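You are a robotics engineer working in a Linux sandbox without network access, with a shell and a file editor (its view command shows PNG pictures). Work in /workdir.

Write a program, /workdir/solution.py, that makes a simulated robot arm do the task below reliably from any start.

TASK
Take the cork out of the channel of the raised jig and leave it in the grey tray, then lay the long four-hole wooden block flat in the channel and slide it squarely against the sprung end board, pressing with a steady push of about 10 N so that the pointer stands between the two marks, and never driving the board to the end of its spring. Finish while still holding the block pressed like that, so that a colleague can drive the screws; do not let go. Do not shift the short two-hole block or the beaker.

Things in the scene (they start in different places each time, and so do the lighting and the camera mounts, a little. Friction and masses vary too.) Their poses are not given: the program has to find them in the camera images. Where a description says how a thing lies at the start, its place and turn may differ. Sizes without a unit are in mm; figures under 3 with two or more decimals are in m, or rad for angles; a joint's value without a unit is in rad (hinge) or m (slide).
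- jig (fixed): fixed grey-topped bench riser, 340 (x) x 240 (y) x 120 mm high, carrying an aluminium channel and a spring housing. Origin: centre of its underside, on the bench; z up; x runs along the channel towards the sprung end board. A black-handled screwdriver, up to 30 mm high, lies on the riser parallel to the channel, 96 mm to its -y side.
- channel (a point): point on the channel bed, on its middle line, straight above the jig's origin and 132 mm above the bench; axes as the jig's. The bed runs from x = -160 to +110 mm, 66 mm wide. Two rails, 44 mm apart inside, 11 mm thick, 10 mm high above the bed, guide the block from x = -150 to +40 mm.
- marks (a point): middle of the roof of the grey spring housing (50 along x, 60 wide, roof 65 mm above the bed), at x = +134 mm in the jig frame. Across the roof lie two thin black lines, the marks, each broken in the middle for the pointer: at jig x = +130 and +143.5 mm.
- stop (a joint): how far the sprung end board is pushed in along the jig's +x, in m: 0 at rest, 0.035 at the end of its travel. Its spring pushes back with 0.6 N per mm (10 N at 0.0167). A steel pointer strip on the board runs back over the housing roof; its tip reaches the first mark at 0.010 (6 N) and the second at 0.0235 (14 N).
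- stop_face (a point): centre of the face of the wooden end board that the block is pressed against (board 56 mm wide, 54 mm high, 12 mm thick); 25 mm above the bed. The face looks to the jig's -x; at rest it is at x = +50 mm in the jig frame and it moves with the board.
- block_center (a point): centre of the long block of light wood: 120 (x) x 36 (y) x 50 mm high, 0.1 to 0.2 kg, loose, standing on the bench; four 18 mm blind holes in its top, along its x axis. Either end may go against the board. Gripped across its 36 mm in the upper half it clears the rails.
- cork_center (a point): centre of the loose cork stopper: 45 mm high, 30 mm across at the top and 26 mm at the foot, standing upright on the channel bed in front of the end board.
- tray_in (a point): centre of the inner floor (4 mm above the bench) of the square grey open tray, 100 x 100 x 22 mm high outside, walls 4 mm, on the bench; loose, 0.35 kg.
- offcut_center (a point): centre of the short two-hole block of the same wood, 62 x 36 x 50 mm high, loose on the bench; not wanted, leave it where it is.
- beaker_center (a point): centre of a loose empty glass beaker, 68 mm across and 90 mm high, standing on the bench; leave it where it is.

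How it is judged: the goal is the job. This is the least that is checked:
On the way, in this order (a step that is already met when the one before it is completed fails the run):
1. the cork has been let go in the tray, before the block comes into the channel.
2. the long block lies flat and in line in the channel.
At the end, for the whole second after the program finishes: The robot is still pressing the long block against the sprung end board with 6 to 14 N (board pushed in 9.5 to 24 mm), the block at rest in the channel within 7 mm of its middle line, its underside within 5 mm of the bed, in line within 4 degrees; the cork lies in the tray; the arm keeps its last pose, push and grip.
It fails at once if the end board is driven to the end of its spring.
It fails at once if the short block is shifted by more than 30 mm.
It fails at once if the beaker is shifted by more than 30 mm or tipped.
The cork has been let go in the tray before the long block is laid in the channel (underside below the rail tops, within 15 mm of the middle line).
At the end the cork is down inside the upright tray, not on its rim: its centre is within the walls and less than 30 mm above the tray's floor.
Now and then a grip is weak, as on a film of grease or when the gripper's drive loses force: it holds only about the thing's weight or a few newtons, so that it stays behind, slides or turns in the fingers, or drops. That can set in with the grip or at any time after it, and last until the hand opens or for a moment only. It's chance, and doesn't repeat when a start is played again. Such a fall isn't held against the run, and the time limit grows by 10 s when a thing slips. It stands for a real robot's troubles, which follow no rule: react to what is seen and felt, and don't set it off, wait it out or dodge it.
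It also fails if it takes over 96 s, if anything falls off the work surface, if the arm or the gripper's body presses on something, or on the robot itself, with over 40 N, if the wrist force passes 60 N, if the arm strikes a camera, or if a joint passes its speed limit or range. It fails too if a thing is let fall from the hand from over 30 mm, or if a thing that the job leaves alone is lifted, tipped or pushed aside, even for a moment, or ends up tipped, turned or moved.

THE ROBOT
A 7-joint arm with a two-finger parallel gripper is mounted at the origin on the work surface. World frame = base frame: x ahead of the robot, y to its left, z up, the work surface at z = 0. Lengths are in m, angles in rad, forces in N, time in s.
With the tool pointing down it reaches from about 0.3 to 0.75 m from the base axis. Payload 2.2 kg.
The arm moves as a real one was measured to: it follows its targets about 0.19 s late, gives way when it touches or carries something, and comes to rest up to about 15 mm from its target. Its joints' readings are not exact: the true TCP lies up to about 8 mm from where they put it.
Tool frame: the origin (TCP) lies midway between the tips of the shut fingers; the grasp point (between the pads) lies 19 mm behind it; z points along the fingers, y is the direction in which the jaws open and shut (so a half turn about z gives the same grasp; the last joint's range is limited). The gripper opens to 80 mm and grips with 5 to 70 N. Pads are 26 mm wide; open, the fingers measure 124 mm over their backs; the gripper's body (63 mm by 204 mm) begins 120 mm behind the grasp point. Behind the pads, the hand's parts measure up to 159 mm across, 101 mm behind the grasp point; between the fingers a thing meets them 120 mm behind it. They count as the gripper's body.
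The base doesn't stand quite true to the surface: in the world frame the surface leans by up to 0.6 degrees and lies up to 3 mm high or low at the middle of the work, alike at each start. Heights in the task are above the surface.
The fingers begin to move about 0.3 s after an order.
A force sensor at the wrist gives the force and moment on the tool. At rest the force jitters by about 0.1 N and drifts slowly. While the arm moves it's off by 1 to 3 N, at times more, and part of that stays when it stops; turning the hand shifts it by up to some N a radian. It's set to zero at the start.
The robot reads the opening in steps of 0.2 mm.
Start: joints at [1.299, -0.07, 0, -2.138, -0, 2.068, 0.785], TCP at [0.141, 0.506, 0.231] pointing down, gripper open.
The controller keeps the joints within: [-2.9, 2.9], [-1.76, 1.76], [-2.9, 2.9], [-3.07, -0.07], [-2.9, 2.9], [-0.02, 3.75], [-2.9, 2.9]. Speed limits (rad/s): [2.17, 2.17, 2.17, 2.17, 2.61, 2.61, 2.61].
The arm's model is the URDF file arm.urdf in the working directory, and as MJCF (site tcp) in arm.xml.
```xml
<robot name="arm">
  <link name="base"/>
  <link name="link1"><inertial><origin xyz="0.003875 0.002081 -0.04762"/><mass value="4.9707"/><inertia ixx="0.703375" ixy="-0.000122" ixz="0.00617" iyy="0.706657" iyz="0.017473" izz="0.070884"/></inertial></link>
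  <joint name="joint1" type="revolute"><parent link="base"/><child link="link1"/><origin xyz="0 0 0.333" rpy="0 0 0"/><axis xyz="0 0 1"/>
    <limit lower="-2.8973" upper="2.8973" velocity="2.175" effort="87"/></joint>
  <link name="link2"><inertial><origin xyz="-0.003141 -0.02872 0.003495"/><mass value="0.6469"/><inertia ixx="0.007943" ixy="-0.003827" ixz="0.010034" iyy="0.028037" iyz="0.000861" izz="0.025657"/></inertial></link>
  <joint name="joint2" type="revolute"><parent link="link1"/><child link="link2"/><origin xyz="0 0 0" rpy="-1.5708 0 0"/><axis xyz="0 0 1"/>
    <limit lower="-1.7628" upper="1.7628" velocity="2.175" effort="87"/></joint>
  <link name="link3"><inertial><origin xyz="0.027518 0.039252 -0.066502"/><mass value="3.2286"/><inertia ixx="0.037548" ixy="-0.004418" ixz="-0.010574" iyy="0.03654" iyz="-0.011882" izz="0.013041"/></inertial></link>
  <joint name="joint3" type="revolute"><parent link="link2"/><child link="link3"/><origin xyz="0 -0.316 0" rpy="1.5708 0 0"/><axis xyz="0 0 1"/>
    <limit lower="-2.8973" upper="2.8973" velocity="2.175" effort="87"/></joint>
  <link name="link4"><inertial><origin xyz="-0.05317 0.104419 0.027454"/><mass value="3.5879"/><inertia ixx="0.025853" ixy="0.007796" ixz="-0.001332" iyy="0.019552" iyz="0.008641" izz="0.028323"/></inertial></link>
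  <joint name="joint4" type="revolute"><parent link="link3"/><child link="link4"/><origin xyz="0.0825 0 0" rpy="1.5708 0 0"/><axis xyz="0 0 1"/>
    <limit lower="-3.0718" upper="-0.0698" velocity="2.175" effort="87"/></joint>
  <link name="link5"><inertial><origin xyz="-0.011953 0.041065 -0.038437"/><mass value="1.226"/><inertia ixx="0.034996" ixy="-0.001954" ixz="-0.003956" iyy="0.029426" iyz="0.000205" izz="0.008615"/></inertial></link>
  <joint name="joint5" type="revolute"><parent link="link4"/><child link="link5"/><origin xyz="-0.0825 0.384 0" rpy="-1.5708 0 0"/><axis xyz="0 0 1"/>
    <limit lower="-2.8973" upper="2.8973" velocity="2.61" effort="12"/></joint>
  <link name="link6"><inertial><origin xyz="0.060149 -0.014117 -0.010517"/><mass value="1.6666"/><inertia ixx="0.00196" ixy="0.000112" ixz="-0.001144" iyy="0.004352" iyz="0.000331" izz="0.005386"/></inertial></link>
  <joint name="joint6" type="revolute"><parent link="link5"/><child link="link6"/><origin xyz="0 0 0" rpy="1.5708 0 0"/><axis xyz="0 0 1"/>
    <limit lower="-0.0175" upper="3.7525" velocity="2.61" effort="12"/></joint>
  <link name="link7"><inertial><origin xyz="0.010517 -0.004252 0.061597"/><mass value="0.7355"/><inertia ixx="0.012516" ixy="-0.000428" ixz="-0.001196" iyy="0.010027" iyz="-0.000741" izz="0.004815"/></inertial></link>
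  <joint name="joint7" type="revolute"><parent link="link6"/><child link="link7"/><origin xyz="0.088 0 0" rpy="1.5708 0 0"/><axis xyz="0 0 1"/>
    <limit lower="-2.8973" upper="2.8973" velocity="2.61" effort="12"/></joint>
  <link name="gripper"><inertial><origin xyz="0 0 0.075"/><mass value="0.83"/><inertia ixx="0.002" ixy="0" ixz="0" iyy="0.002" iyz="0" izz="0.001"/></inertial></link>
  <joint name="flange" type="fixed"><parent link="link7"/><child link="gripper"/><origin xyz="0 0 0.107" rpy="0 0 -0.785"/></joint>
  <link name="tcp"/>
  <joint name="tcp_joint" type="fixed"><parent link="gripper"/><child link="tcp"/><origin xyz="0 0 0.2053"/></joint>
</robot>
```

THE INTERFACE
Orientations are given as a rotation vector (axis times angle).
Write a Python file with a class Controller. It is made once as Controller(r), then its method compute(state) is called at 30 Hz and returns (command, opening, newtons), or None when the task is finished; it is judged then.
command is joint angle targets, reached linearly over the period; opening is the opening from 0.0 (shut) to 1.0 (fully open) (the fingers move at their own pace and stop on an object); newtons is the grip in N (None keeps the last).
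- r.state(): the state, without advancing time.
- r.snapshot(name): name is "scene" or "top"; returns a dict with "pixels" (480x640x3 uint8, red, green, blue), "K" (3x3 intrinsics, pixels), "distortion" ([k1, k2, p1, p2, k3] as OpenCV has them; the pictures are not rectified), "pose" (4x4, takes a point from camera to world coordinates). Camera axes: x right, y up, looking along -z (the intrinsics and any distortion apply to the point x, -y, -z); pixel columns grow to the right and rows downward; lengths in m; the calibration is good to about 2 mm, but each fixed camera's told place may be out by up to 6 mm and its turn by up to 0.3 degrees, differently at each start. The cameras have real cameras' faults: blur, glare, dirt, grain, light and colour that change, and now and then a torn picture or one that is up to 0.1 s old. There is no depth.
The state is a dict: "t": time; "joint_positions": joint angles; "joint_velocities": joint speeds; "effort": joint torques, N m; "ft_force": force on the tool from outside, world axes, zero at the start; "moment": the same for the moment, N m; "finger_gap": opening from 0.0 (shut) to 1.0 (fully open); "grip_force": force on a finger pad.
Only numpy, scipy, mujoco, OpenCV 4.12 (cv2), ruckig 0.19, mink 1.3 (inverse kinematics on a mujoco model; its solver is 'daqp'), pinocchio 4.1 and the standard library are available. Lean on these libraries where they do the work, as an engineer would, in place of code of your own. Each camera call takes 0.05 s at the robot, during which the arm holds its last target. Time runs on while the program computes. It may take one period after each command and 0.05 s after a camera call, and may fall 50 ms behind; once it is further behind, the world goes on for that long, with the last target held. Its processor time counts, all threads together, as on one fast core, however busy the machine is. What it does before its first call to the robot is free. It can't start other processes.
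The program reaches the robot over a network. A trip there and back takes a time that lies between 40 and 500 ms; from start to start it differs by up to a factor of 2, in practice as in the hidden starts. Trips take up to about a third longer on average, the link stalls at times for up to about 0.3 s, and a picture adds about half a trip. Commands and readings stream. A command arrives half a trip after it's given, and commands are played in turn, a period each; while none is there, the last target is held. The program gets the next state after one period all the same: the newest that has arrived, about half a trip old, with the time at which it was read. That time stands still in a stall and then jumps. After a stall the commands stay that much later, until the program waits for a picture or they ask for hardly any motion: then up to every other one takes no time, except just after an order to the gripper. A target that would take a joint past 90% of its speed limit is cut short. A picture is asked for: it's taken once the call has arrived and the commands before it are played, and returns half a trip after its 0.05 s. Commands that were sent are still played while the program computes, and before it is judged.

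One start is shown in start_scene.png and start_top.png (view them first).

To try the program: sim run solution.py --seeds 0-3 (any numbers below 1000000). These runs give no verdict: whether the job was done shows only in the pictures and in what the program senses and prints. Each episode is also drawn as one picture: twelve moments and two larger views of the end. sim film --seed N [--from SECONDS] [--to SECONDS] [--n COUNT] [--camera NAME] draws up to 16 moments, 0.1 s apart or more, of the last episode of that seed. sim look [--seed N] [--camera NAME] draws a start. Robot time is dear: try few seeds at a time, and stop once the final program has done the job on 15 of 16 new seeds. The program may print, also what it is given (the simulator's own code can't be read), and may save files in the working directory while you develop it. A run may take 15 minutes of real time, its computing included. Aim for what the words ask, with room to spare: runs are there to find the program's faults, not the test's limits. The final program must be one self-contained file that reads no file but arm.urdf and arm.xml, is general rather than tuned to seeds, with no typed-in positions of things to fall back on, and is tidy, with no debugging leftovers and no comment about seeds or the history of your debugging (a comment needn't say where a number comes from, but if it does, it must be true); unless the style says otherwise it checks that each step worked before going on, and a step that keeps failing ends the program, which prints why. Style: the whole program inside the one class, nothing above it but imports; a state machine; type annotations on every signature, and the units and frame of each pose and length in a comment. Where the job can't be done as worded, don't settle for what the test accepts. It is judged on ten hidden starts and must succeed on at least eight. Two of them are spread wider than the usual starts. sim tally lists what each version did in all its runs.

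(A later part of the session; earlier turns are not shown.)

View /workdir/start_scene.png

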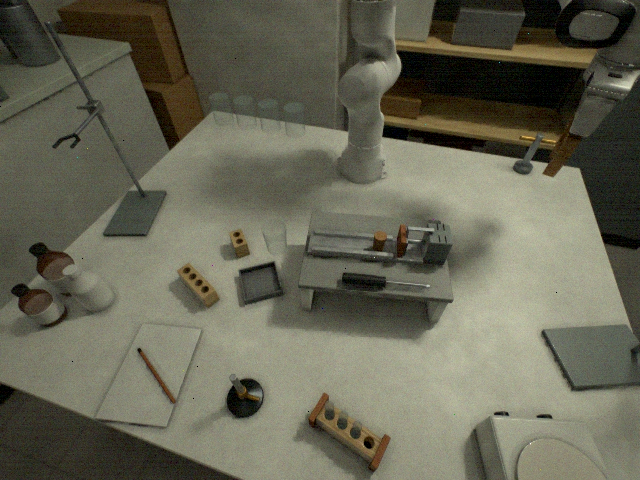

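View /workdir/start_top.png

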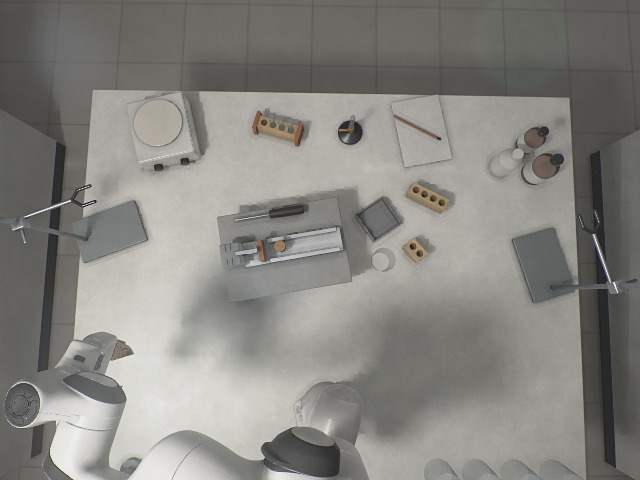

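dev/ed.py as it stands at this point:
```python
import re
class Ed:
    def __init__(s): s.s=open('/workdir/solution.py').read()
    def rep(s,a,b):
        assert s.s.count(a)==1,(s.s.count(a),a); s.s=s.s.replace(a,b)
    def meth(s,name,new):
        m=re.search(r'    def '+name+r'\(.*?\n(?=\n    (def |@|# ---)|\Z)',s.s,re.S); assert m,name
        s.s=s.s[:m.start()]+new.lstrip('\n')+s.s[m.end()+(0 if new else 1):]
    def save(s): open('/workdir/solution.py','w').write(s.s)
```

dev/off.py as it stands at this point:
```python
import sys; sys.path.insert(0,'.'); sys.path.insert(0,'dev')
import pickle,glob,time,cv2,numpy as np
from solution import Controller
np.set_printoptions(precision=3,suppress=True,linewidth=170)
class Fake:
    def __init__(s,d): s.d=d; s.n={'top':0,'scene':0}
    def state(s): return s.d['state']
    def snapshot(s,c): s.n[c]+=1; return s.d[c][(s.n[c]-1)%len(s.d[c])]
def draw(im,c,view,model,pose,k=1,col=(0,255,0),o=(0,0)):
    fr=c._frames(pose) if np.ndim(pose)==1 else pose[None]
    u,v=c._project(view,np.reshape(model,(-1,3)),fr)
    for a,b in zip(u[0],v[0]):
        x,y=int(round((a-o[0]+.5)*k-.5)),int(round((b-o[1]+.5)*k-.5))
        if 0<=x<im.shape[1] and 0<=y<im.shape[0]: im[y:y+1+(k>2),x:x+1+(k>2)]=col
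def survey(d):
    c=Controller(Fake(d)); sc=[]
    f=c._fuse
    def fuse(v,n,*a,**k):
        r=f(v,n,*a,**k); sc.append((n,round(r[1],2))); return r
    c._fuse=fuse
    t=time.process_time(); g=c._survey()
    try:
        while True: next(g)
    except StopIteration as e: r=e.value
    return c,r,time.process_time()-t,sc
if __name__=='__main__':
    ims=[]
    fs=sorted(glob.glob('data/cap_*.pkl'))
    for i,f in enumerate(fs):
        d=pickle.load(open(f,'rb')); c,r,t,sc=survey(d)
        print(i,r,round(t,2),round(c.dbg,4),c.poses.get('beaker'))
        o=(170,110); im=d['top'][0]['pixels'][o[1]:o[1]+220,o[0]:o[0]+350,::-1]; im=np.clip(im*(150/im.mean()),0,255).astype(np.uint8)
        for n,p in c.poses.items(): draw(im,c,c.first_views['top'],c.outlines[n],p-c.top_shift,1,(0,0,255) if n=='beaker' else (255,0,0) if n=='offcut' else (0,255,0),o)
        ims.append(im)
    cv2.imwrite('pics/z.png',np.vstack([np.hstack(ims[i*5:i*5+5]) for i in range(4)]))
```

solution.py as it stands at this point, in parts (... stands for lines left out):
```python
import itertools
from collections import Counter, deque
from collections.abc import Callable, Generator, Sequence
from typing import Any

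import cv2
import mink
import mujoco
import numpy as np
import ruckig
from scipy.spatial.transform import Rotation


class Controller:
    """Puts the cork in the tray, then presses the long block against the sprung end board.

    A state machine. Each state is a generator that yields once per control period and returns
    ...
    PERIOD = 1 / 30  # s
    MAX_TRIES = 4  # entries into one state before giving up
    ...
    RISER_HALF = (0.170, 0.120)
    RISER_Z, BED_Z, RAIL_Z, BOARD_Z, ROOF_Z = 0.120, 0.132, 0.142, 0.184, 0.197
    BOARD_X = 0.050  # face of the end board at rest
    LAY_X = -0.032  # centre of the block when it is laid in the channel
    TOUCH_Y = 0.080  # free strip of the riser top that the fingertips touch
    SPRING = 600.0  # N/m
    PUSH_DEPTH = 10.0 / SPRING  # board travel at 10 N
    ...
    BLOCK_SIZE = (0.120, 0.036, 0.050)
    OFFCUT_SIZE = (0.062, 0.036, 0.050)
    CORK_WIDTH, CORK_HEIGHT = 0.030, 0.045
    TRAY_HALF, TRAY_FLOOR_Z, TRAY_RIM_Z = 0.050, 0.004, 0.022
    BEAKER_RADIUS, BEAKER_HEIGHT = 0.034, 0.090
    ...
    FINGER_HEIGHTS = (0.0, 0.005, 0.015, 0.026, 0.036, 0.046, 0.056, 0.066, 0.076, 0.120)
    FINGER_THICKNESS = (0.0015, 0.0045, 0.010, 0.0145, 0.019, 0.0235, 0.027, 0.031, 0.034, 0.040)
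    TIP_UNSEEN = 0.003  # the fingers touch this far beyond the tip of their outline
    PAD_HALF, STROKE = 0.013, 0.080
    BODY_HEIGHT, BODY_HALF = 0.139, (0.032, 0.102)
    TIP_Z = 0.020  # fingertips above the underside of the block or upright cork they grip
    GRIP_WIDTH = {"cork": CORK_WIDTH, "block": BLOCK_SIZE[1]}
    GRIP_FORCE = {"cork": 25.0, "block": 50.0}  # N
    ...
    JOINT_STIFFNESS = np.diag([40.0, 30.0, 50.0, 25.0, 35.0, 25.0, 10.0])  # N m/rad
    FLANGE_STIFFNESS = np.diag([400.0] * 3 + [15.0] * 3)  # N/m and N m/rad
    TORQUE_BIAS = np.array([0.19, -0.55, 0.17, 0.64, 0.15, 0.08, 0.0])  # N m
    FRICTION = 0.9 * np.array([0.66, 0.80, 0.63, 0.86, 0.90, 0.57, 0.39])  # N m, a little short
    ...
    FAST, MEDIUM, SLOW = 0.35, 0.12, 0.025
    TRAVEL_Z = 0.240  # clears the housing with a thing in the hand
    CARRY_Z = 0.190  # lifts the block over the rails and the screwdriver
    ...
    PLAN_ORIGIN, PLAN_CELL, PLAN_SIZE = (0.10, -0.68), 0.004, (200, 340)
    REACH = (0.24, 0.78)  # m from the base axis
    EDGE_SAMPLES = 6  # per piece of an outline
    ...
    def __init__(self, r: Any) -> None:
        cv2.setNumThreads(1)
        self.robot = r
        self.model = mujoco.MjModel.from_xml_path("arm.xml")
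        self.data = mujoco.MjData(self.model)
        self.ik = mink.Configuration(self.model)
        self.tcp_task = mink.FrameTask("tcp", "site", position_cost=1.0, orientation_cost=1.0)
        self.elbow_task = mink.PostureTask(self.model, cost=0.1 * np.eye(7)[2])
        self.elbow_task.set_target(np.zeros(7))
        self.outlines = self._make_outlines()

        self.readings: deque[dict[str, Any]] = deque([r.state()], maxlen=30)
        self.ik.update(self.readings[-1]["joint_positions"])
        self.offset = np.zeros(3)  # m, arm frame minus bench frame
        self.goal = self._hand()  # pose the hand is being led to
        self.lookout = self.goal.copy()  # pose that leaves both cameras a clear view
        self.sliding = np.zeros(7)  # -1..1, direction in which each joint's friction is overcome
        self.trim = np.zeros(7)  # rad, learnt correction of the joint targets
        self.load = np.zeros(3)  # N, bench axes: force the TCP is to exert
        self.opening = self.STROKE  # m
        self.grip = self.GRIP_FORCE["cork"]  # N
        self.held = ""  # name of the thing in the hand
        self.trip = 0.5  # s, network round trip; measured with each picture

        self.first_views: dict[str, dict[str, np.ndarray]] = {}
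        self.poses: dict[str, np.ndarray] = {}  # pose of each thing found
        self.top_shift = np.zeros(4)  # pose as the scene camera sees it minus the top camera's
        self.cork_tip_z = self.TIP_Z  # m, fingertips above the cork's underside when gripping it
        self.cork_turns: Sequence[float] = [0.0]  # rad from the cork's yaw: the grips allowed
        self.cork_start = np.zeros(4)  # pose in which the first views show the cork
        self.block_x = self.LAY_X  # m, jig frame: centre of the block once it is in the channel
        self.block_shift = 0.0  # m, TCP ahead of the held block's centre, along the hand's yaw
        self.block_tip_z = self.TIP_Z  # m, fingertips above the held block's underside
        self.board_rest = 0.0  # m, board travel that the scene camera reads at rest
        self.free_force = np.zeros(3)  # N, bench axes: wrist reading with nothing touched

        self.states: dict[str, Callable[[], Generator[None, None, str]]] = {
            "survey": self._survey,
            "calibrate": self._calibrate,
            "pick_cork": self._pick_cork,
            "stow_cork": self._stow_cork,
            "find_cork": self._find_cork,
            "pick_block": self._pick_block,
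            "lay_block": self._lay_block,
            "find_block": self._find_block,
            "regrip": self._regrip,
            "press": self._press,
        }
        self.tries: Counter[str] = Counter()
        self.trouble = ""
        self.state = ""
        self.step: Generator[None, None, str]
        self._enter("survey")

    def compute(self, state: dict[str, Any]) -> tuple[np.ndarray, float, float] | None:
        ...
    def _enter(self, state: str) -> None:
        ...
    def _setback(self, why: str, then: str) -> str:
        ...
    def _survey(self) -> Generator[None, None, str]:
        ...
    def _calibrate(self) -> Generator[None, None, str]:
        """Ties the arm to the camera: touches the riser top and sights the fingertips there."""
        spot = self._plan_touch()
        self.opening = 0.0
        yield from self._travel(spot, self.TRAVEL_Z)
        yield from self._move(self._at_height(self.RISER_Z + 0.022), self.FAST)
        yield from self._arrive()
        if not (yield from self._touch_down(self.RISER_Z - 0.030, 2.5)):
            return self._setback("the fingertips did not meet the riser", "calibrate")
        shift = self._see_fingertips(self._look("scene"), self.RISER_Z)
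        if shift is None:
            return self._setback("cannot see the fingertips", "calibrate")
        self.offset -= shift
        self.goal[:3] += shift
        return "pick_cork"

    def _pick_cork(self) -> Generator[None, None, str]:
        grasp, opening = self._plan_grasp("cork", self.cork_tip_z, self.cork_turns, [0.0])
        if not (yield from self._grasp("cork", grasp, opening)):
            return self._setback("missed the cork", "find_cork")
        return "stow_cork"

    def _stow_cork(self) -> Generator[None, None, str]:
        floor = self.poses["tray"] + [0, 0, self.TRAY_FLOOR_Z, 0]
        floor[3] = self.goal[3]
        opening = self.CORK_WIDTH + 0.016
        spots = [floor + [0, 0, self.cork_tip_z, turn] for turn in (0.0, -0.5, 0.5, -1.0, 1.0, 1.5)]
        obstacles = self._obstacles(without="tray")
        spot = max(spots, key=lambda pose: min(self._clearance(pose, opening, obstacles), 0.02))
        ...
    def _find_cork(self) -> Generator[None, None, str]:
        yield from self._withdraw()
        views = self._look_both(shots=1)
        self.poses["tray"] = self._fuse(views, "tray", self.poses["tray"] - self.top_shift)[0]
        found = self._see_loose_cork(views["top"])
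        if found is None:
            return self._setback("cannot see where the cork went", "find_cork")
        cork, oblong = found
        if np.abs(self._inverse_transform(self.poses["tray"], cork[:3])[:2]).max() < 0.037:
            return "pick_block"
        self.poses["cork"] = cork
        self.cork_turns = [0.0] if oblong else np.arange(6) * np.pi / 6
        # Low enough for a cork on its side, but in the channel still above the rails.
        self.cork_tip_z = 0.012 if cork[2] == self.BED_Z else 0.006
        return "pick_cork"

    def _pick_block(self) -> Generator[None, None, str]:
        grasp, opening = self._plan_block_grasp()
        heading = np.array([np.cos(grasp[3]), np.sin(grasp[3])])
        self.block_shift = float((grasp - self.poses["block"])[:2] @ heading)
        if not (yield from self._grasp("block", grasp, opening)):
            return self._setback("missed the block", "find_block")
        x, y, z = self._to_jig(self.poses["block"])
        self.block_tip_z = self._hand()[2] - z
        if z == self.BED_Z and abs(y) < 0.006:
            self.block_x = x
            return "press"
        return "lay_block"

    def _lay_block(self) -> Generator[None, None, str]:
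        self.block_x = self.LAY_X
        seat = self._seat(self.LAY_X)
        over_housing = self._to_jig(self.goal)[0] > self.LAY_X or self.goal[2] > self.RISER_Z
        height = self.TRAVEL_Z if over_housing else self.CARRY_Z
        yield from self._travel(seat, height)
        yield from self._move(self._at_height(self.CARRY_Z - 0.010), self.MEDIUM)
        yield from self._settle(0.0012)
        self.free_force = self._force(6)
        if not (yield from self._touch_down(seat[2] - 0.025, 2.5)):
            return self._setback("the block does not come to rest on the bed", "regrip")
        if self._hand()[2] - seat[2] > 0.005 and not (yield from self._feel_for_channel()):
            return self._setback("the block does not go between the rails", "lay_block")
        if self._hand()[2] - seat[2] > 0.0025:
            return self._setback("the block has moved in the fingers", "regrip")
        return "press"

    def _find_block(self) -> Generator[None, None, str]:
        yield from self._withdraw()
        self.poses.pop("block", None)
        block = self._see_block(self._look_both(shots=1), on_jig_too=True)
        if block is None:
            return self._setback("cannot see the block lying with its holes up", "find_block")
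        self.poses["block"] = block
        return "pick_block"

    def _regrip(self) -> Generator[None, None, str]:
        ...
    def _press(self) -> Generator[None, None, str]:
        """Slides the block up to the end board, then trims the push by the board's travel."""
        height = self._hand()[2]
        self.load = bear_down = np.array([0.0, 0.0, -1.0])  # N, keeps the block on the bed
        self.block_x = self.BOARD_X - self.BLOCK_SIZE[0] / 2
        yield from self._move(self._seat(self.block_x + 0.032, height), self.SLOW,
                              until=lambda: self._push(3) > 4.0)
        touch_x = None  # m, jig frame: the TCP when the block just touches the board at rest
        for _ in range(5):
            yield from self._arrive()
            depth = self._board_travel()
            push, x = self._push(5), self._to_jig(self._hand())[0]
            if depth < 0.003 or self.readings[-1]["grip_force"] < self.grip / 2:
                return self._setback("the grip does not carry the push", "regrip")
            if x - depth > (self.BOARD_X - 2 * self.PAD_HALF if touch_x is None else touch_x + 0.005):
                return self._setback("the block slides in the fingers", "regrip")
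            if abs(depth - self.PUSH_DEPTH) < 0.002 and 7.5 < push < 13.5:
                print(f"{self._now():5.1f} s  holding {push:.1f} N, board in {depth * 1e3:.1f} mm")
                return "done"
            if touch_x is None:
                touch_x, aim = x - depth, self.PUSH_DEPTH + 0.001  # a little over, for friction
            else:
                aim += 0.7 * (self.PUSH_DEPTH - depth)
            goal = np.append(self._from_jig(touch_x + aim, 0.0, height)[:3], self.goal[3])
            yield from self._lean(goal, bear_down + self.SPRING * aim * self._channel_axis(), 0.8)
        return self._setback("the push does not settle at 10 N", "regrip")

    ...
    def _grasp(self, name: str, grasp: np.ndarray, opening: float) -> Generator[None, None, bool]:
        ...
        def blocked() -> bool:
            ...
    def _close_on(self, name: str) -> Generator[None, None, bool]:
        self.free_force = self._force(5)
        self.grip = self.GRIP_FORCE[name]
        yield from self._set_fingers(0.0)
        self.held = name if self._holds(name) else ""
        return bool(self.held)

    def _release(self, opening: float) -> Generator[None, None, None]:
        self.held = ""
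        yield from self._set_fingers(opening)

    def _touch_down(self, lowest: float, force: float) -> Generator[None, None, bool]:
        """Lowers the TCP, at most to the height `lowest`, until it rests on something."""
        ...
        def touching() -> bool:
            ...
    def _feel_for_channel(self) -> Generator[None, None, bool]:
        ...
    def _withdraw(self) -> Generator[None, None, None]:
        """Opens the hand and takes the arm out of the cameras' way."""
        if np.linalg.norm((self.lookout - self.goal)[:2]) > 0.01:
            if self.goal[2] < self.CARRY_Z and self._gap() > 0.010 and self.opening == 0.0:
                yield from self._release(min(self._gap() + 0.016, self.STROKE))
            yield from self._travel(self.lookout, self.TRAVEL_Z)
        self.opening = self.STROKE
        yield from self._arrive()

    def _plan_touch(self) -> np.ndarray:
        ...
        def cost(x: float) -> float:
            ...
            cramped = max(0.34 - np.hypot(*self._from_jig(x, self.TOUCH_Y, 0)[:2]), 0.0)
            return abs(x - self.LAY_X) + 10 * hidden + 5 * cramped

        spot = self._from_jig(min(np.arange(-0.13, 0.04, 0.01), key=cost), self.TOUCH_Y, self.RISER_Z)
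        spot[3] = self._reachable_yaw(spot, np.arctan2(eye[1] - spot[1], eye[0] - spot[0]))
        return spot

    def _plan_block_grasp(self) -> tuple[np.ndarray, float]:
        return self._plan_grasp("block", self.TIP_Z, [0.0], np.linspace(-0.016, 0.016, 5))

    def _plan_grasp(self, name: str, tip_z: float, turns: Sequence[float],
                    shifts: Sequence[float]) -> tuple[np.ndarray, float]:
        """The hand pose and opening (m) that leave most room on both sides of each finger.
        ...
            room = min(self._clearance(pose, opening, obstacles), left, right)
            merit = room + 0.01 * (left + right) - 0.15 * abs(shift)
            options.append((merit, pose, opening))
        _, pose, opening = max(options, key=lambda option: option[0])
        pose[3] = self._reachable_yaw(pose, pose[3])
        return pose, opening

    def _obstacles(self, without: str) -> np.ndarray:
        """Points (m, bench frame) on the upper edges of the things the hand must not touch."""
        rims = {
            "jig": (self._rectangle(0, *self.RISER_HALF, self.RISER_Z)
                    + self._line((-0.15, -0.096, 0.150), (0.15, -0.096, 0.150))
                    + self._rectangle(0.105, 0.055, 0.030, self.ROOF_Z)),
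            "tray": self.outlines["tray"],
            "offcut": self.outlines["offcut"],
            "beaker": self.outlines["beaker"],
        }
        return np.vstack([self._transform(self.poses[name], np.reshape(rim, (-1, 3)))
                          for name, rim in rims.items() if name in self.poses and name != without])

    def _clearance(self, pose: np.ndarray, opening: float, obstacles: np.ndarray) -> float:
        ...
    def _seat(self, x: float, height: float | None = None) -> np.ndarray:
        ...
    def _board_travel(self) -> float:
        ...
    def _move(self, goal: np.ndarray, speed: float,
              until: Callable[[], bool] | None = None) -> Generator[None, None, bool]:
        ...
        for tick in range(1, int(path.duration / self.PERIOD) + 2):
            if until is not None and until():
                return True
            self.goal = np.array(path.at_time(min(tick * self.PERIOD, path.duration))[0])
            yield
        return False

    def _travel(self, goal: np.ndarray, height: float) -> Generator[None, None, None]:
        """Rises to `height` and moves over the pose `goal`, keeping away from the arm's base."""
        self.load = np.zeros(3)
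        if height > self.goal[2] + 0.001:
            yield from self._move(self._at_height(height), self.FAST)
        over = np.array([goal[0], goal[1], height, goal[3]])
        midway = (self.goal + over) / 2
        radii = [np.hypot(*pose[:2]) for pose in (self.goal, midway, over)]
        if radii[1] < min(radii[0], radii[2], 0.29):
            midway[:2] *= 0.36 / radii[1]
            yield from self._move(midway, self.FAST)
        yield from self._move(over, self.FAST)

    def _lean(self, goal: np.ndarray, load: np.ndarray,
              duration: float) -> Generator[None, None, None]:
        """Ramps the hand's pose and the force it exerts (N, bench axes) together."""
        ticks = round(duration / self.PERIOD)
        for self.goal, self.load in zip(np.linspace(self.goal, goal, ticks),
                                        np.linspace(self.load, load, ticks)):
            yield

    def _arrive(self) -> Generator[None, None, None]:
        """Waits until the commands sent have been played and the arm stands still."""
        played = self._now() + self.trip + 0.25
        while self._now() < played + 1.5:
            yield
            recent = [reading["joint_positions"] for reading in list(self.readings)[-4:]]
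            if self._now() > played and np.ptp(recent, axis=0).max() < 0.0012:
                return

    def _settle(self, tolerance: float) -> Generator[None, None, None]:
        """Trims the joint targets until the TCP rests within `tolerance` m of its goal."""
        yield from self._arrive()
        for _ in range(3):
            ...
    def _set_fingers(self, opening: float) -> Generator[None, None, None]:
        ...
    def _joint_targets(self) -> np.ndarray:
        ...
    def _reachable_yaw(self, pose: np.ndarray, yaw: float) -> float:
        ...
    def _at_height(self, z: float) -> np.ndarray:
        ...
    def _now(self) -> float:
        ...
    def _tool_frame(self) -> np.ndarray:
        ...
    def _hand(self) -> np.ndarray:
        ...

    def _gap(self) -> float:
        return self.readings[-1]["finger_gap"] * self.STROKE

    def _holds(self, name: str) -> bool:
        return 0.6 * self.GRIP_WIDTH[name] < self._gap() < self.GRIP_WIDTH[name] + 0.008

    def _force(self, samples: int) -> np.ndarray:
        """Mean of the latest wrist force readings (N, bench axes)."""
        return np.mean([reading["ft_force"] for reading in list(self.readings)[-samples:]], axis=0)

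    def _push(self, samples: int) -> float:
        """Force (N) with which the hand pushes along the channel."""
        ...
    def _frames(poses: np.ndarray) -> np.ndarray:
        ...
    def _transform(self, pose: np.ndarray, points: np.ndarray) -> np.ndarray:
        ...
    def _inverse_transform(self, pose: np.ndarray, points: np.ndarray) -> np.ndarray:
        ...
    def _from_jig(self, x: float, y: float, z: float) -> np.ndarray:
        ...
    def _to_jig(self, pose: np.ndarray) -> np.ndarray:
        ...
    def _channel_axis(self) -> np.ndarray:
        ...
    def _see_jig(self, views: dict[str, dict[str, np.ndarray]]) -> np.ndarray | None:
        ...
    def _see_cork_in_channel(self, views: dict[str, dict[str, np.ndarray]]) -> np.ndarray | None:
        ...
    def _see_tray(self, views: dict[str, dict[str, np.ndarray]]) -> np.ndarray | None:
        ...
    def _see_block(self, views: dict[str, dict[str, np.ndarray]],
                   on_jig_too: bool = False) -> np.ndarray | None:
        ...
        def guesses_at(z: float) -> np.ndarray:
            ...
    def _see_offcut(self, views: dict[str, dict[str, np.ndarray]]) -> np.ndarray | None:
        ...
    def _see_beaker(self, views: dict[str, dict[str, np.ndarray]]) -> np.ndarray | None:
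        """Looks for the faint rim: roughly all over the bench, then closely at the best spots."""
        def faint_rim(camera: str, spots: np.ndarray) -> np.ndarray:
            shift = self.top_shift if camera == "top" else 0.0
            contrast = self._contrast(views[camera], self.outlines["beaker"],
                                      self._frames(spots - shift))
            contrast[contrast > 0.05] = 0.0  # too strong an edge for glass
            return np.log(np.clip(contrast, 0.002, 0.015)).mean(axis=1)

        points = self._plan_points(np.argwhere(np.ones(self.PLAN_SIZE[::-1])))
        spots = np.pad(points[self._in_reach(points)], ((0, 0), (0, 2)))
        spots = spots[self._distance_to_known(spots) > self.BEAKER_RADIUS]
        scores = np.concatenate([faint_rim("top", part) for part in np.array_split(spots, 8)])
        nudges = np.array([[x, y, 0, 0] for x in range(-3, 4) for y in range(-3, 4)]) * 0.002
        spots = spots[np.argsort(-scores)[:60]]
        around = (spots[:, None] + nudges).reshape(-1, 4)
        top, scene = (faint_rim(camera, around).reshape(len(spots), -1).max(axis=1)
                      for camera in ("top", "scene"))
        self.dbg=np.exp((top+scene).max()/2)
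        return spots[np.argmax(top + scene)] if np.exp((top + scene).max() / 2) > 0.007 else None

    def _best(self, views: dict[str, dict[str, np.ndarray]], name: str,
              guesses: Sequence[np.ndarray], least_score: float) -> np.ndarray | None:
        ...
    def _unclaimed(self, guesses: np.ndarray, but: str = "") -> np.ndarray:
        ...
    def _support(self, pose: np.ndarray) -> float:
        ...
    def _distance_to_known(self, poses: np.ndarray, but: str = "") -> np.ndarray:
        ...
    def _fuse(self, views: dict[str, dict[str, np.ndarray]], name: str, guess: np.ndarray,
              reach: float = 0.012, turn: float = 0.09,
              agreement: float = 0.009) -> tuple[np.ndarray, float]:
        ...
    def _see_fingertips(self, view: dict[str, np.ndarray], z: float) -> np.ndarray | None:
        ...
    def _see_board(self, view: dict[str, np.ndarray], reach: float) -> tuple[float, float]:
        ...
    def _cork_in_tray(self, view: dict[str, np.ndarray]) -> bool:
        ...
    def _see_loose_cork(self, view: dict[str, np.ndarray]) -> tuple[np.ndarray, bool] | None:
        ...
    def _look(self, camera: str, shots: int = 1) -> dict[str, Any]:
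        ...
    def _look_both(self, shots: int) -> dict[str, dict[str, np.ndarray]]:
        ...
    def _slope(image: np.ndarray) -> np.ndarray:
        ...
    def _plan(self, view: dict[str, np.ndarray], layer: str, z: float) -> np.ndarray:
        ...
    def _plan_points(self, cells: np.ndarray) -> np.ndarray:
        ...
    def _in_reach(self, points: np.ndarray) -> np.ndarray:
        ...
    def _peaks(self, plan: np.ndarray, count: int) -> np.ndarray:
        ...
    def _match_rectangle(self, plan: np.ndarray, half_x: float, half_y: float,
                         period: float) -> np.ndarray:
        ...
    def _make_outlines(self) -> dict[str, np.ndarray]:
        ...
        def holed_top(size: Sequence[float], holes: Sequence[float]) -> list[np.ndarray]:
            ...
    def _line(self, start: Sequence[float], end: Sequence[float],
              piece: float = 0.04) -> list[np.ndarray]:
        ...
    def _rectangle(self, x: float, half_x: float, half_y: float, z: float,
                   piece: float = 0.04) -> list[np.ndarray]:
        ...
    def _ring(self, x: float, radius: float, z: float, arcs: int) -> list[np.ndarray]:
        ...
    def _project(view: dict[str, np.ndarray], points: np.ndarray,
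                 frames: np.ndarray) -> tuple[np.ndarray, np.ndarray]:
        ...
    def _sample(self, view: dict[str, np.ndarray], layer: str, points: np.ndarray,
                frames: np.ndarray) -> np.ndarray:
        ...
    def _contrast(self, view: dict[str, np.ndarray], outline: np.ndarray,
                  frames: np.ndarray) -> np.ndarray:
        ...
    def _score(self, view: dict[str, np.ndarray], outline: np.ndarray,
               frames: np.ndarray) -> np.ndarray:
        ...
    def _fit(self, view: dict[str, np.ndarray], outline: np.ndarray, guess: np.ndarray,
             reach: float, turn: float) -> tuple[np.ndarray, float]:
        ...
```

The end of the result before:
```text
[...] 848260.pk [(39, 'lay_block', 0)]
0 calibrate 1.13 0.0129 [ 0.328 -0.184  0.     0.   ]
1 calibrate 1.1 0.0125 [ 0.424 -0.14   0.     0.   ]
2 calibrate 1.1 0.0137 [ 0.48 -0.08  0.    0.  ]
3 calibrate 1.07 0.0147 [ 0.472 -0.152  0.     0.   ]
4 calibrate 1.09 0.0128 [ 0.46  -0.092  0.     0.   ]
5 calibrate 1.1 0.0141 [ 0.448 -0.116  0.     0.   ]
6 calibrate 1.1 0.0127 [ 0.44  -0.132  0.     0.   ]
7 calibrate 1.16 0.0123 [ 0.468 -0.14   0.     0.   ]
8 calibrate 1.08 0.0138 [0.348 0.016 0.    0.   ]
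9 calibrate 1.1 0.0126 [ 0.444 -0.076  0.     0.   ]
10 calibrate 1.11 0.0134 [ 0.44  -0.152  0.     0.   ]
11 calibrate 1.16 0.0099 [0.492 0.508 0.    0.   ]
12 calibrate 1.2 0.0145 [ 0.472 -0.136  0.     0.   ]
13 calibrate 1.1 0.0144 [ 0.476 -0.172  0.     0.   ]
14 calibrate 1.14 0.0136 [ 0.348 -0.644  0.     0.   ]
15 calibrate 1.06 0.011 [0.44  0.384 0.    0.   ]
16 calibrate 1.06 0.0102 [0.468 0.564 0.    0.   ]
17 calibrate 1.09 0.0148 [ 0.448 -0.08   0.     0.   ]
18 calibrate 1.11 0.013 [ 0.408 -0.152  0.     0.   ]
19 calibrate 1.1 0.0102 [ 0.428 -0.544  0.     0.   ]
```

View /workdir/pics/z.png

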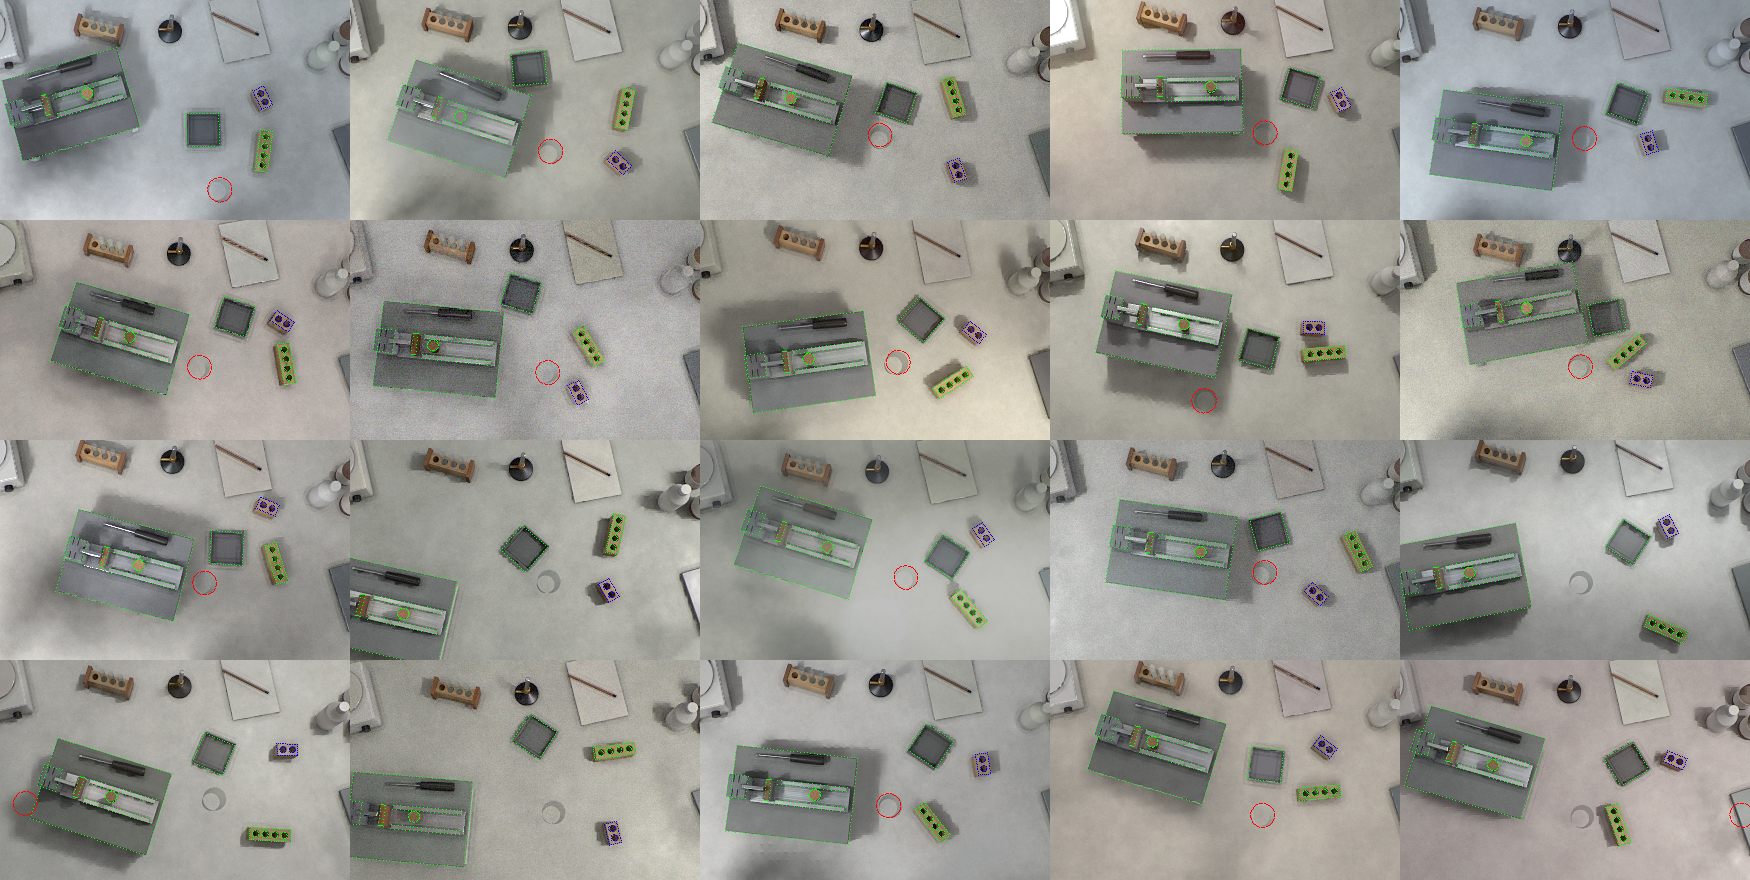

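```bash
cd /workdir; python - <<'E'
import sys; sys.path.insert(0,'dev')
from ed import Ed
e=Ed()
e.rep("contrast > 0.05]","contrast > 0.1]")
e.rep("roughly all over the bench, then","roughly among the other things, then")
e.rep("""        spots = spots[self._distance_to_known(spots) > self.BEAKER_RADIUS]
""","""        between = np.linspace(self.poses["block"], self.poses["jig"], 6)[:-1]
        near = cdist(spots[:, :2], np.vstack([between, self.poses["tray"]])[:, :2]).min(axis=1) < 0.2
        spots = spots[near & (self._distance_to_known(spots) > self.BEAKER_RADIUS + 0.01)]
""")
e.rep("from scipy.spatial.transform","from scipy.spatial.distance import cdist\nfrom scipy.spatial.transform")
e.meth('_travel','''
    def _travel(self, goal: np.ndarray, height: float) -> Generator[None, None, None]:
        """Rises to `height` and moves over the pose `goal`, by a detour if that is safer."""
        self.load = np.zeros(3)
        if height > self.goal[2] + 0.001:
            yield from self._move(self._at_height(height), self.FAST)
        start, end = self._at_height(height), np.array([goal[0], goal[1], height, goal[3]])
        sideways = np.array([start[1] - end[1], end[0] - start[0], 0.0, 0.0])
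        routes = [[end]] + [[start + along * (end - start) + aside * sideways, end]
                            for along in (0.2, 0.35, 0.5, 0.65)
                            for aside in np.linspace(-0.4, 0.4, 10)]
        for waypoint in min(routes, key=lambda route: self._route_cost([start, *route])):
            yield from self._move(waypoint, self.FAST)

    def _route_cost(self, route: list[np.ndarray]) -> float:
        """Length (m), weighted up out of easy reach and where a carried thing could do harm."""
        keep_away = [self.poses[name] for name in ("beaker", "offcut") if name in self.poses]
        if route[0][2] < self.TRAVEL_Z:
            keep_away.append(self._from_jig(self.BOARD_X + 0.060, 0.0, 0.0))  # board and housing
        cost = 0.0
        for a, b in itertools.pairwise(route):
            points = np.linspace(a[:2], b[:2], 20)
            radius = np.hypot(*points.T)
            weight = 1 + 100 * np.abs(radius - np.clip(radius, 0.31, 0.70))
            for pose in keep_away if self.held else []:
                weight += 60 * np.maximum(0.12 - np.hypot(*(points - pose[:2]).T), 0.0)
            cost += 0.1 + np.linalg.norm(b[:2] - a[:2]) * weight.mean()
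        return float(cost)
''')
e.meth('_pick_cork','''
    def _pick_cork(self) -> Generator[None, None, str]:
        if not (yield from self._grasp("cork", *self._plan_cork_grasp())):
            return self._setback("missed the cork", "find_cork")
        if not (yield from self._lift(self.TRAVEL_Z)):
            return self._setback("the grip is weak", "pick_cork")
        return "stow_cork"
''')
e.rep("""0.006
        return "pick_cork"
""","""0.006
        if not self._has_room(*self._plan_cork_grasp()):
            return self._setback("the cork lies where the hand would hit something", "find_cork")
        return "pick_cork"
""")
e.rep("""        self.poses["block"] = block
""","""        self.poses["block"] = block
        if not self._has_room(*self._plan_block_grasp()):
            return self._setback("the block lies where the hand would hit something", "find_block")
""")
e.rep("""        if z == self.BED_Z and abs(y) < 0.006:
            self.block_x = x
            return "press"
""","""        if np.isclose(z, self.BED_Z) and abs(y) < 0.006:
            self.block_x = x
            return "press"
        if not (yield from self._lift(self.CARRY_Z)):
            return self._setback("the grip is weak", "pick_block")
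""")
e.rep("""        over_housing = self._to_jig(self.goal)[0] > self.LAY_X or self.goal[2] > self.RISER_Z
        height = self.TRAVEL_Z if over_housing else self.CARRY_Z
        yield from self._travel(seat, height)
""","""        past_housing = self._to_jig(self.goal)[0] > self.LAY_X + 0.010
        yield from self._travel(seat, self.TRAVEL_Z if past_housing else self.CARRY_Z)
""")
e.rep("""    def _release(""",'''    def _lift(self, height: float) -> Generator[None, None, bool]:
        """Lifts the held thing to `height`, or puts it back and lets go if the grip feels weak."""
        grasp = self.goal
        if not (yield from self._move(self._at_height(height), self.FAST, until=self._grip_is_weak)):
            return True
        yield from self._move(grasp, 2 * self.MEDIUM)
        yield from self._arrive()
        yield from self._release(self.GRIP_WIDTH[self.held] + 0.016)
        return False

    def _release(''')
e.rep("""    def _force(""",'''    def _grip_is_weak(self) -> bool:
        return self.readings[-1]["grip_force"] < 0.7 * self.grip

    def _force(''')
e.rep('self.readings[-1]["grip_force"] < self.grip / 2','self._grip_is_weak()')
e.rep("if self.goal[2] < self.CARRY_Z and self._gap() > 0.010 and self.opening == 0.0:",'if self.goal[2] < self.CARRY_Z and self.readings[-1]["grip_force"] > 2.0:')
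e.rep("""    def _plan_block_grasp(""",'''    def _plan_cork_grasp(self) -> tuple[np.ndarray, float]:
        return self._plan_grasp("cork", self.cork_tip_z, self.cork_turns, [0.0])

    def _plan_block_grasp(''')
e.rep("""    def _obstacles(""",'''    def _has_room(self, grasp: np.ndarray, opening: float) -> bool:
        """Whether the hand fits at the pose `grasp`; only the tray may be brushed."""
        return self._clearance(grasp, opening, self._obstacles(without="tray")) > 0.002

    def _obstacles(''')
e.save()
E
cat >> dev/off.py <<'E'
    ims=[]
    for i,f in enumerate(fs):
        d=pickle.load(open(f,'rb')); c,r,t,sc=survey(d); v=c.first_views['top']
        o=(170,110); im=d['top'][0]['pixels'][o[1]:o[1]+220,o[0]:o[0]+350,::-1]; im=np.clip(im*(150/im.mean()),0,255).astype(np.uint8)
        if 'beaker' in c.poses: draw(im,c,v,c.outlines['beaker'],c.poses['beaker']-c.top_shift,1,(0,0,255),o)
        for h,a,b,z,col in (('cork',c.poses['cork'],c.poses['tray'],.24,(255,0,0)),('block',c.poses['block'],c._from_jig(-.032,0,0),.19,(0,160,0))):
            c.held=h; c.goal=a.copy(); c.goal[2]=z; P=np.array([c.goal.copy() for _ in c._travel(b,z)]); P[:,2]=.05
            draw(im,c,v,P[:,:3],np.zeros(4),1,col,o)
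        draw(im,c,v,np.array(c._ring(0,.004,0,1)),c._plan_touch()-c.top_shift,1,(255,0,255),o)
        ims.append(im)
    cv2.imwrite('pics/z.png',np.vstack([np.hstack(ims[i*5:i*5+5]) for i in range(4)]))
E
OMP_NUM_THREADS=1 python dev/off.py
```

View /workdir/pics/z.png

```text
0 calibrate 1.16 0.0131 [ 0.328 -0.184  0.     0.   ]
1 calibrate 1.03 0.0125 [ 0.424 -0.144  0.     0.   ]
2 calibrate 1.02 0.0141 [ 0.476 -0.084  0.     0.   ]
3 calibrate 1.12 0.0149 [ 0.468 -0.152  0.     0.   ]
4 calibrate 1.03 0.014 [ 0.464 -0.088  0.     0.   ]
5 calibrate 1.04 0.0146 [ 0.448 -0.112  0.     0.   ]
6 calibrate 1.02 0.0136 [ 0.44  -0.132  0.     0.   ]
7 calibrate 1.08 0.0143 [ 0.464 -0.132  0.     0.   ]
8 calibrate 0.97 0.0139 [0.352 0.012 0.    0.   ]
9 calibrate 0.97 0.014 [ 0.444 -0.072  0.     0.   ]
10 calibrate 0.96 0.0134 [ 0.44  -0.152  0.     0.   ]
11 calibrate 1.01 0.0149 [ 0.464 -0.132  0.     0.   ]
12 calibrate 1.02 0.0145 [ 0.472 -0.136  0.     0.   ]
13 calibrate 1.07 0.0144 [ 0.476 -0.172  0.     0.   ]
14 calibrate 1.09 0.0145 [ 0.444 -0.08   0.     0.   ]
15 calibrate 1.14 0.0148 [ 0.46  -0.152  0.     0.   ]
16 calibrate 1.13 0.0147 [ 0.444 -0.12   0.     0.   ]
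17 calibrate 1.09 0.0149 [ 0.444 -0.084  0.     0.   ]
18 calibrate 1.1 0.013 [ 0.408 -0.152  0.     0.   ]
19 calibrate 1.1 0.0148 [ 0.424 -0.088  0.     0.   ]
```

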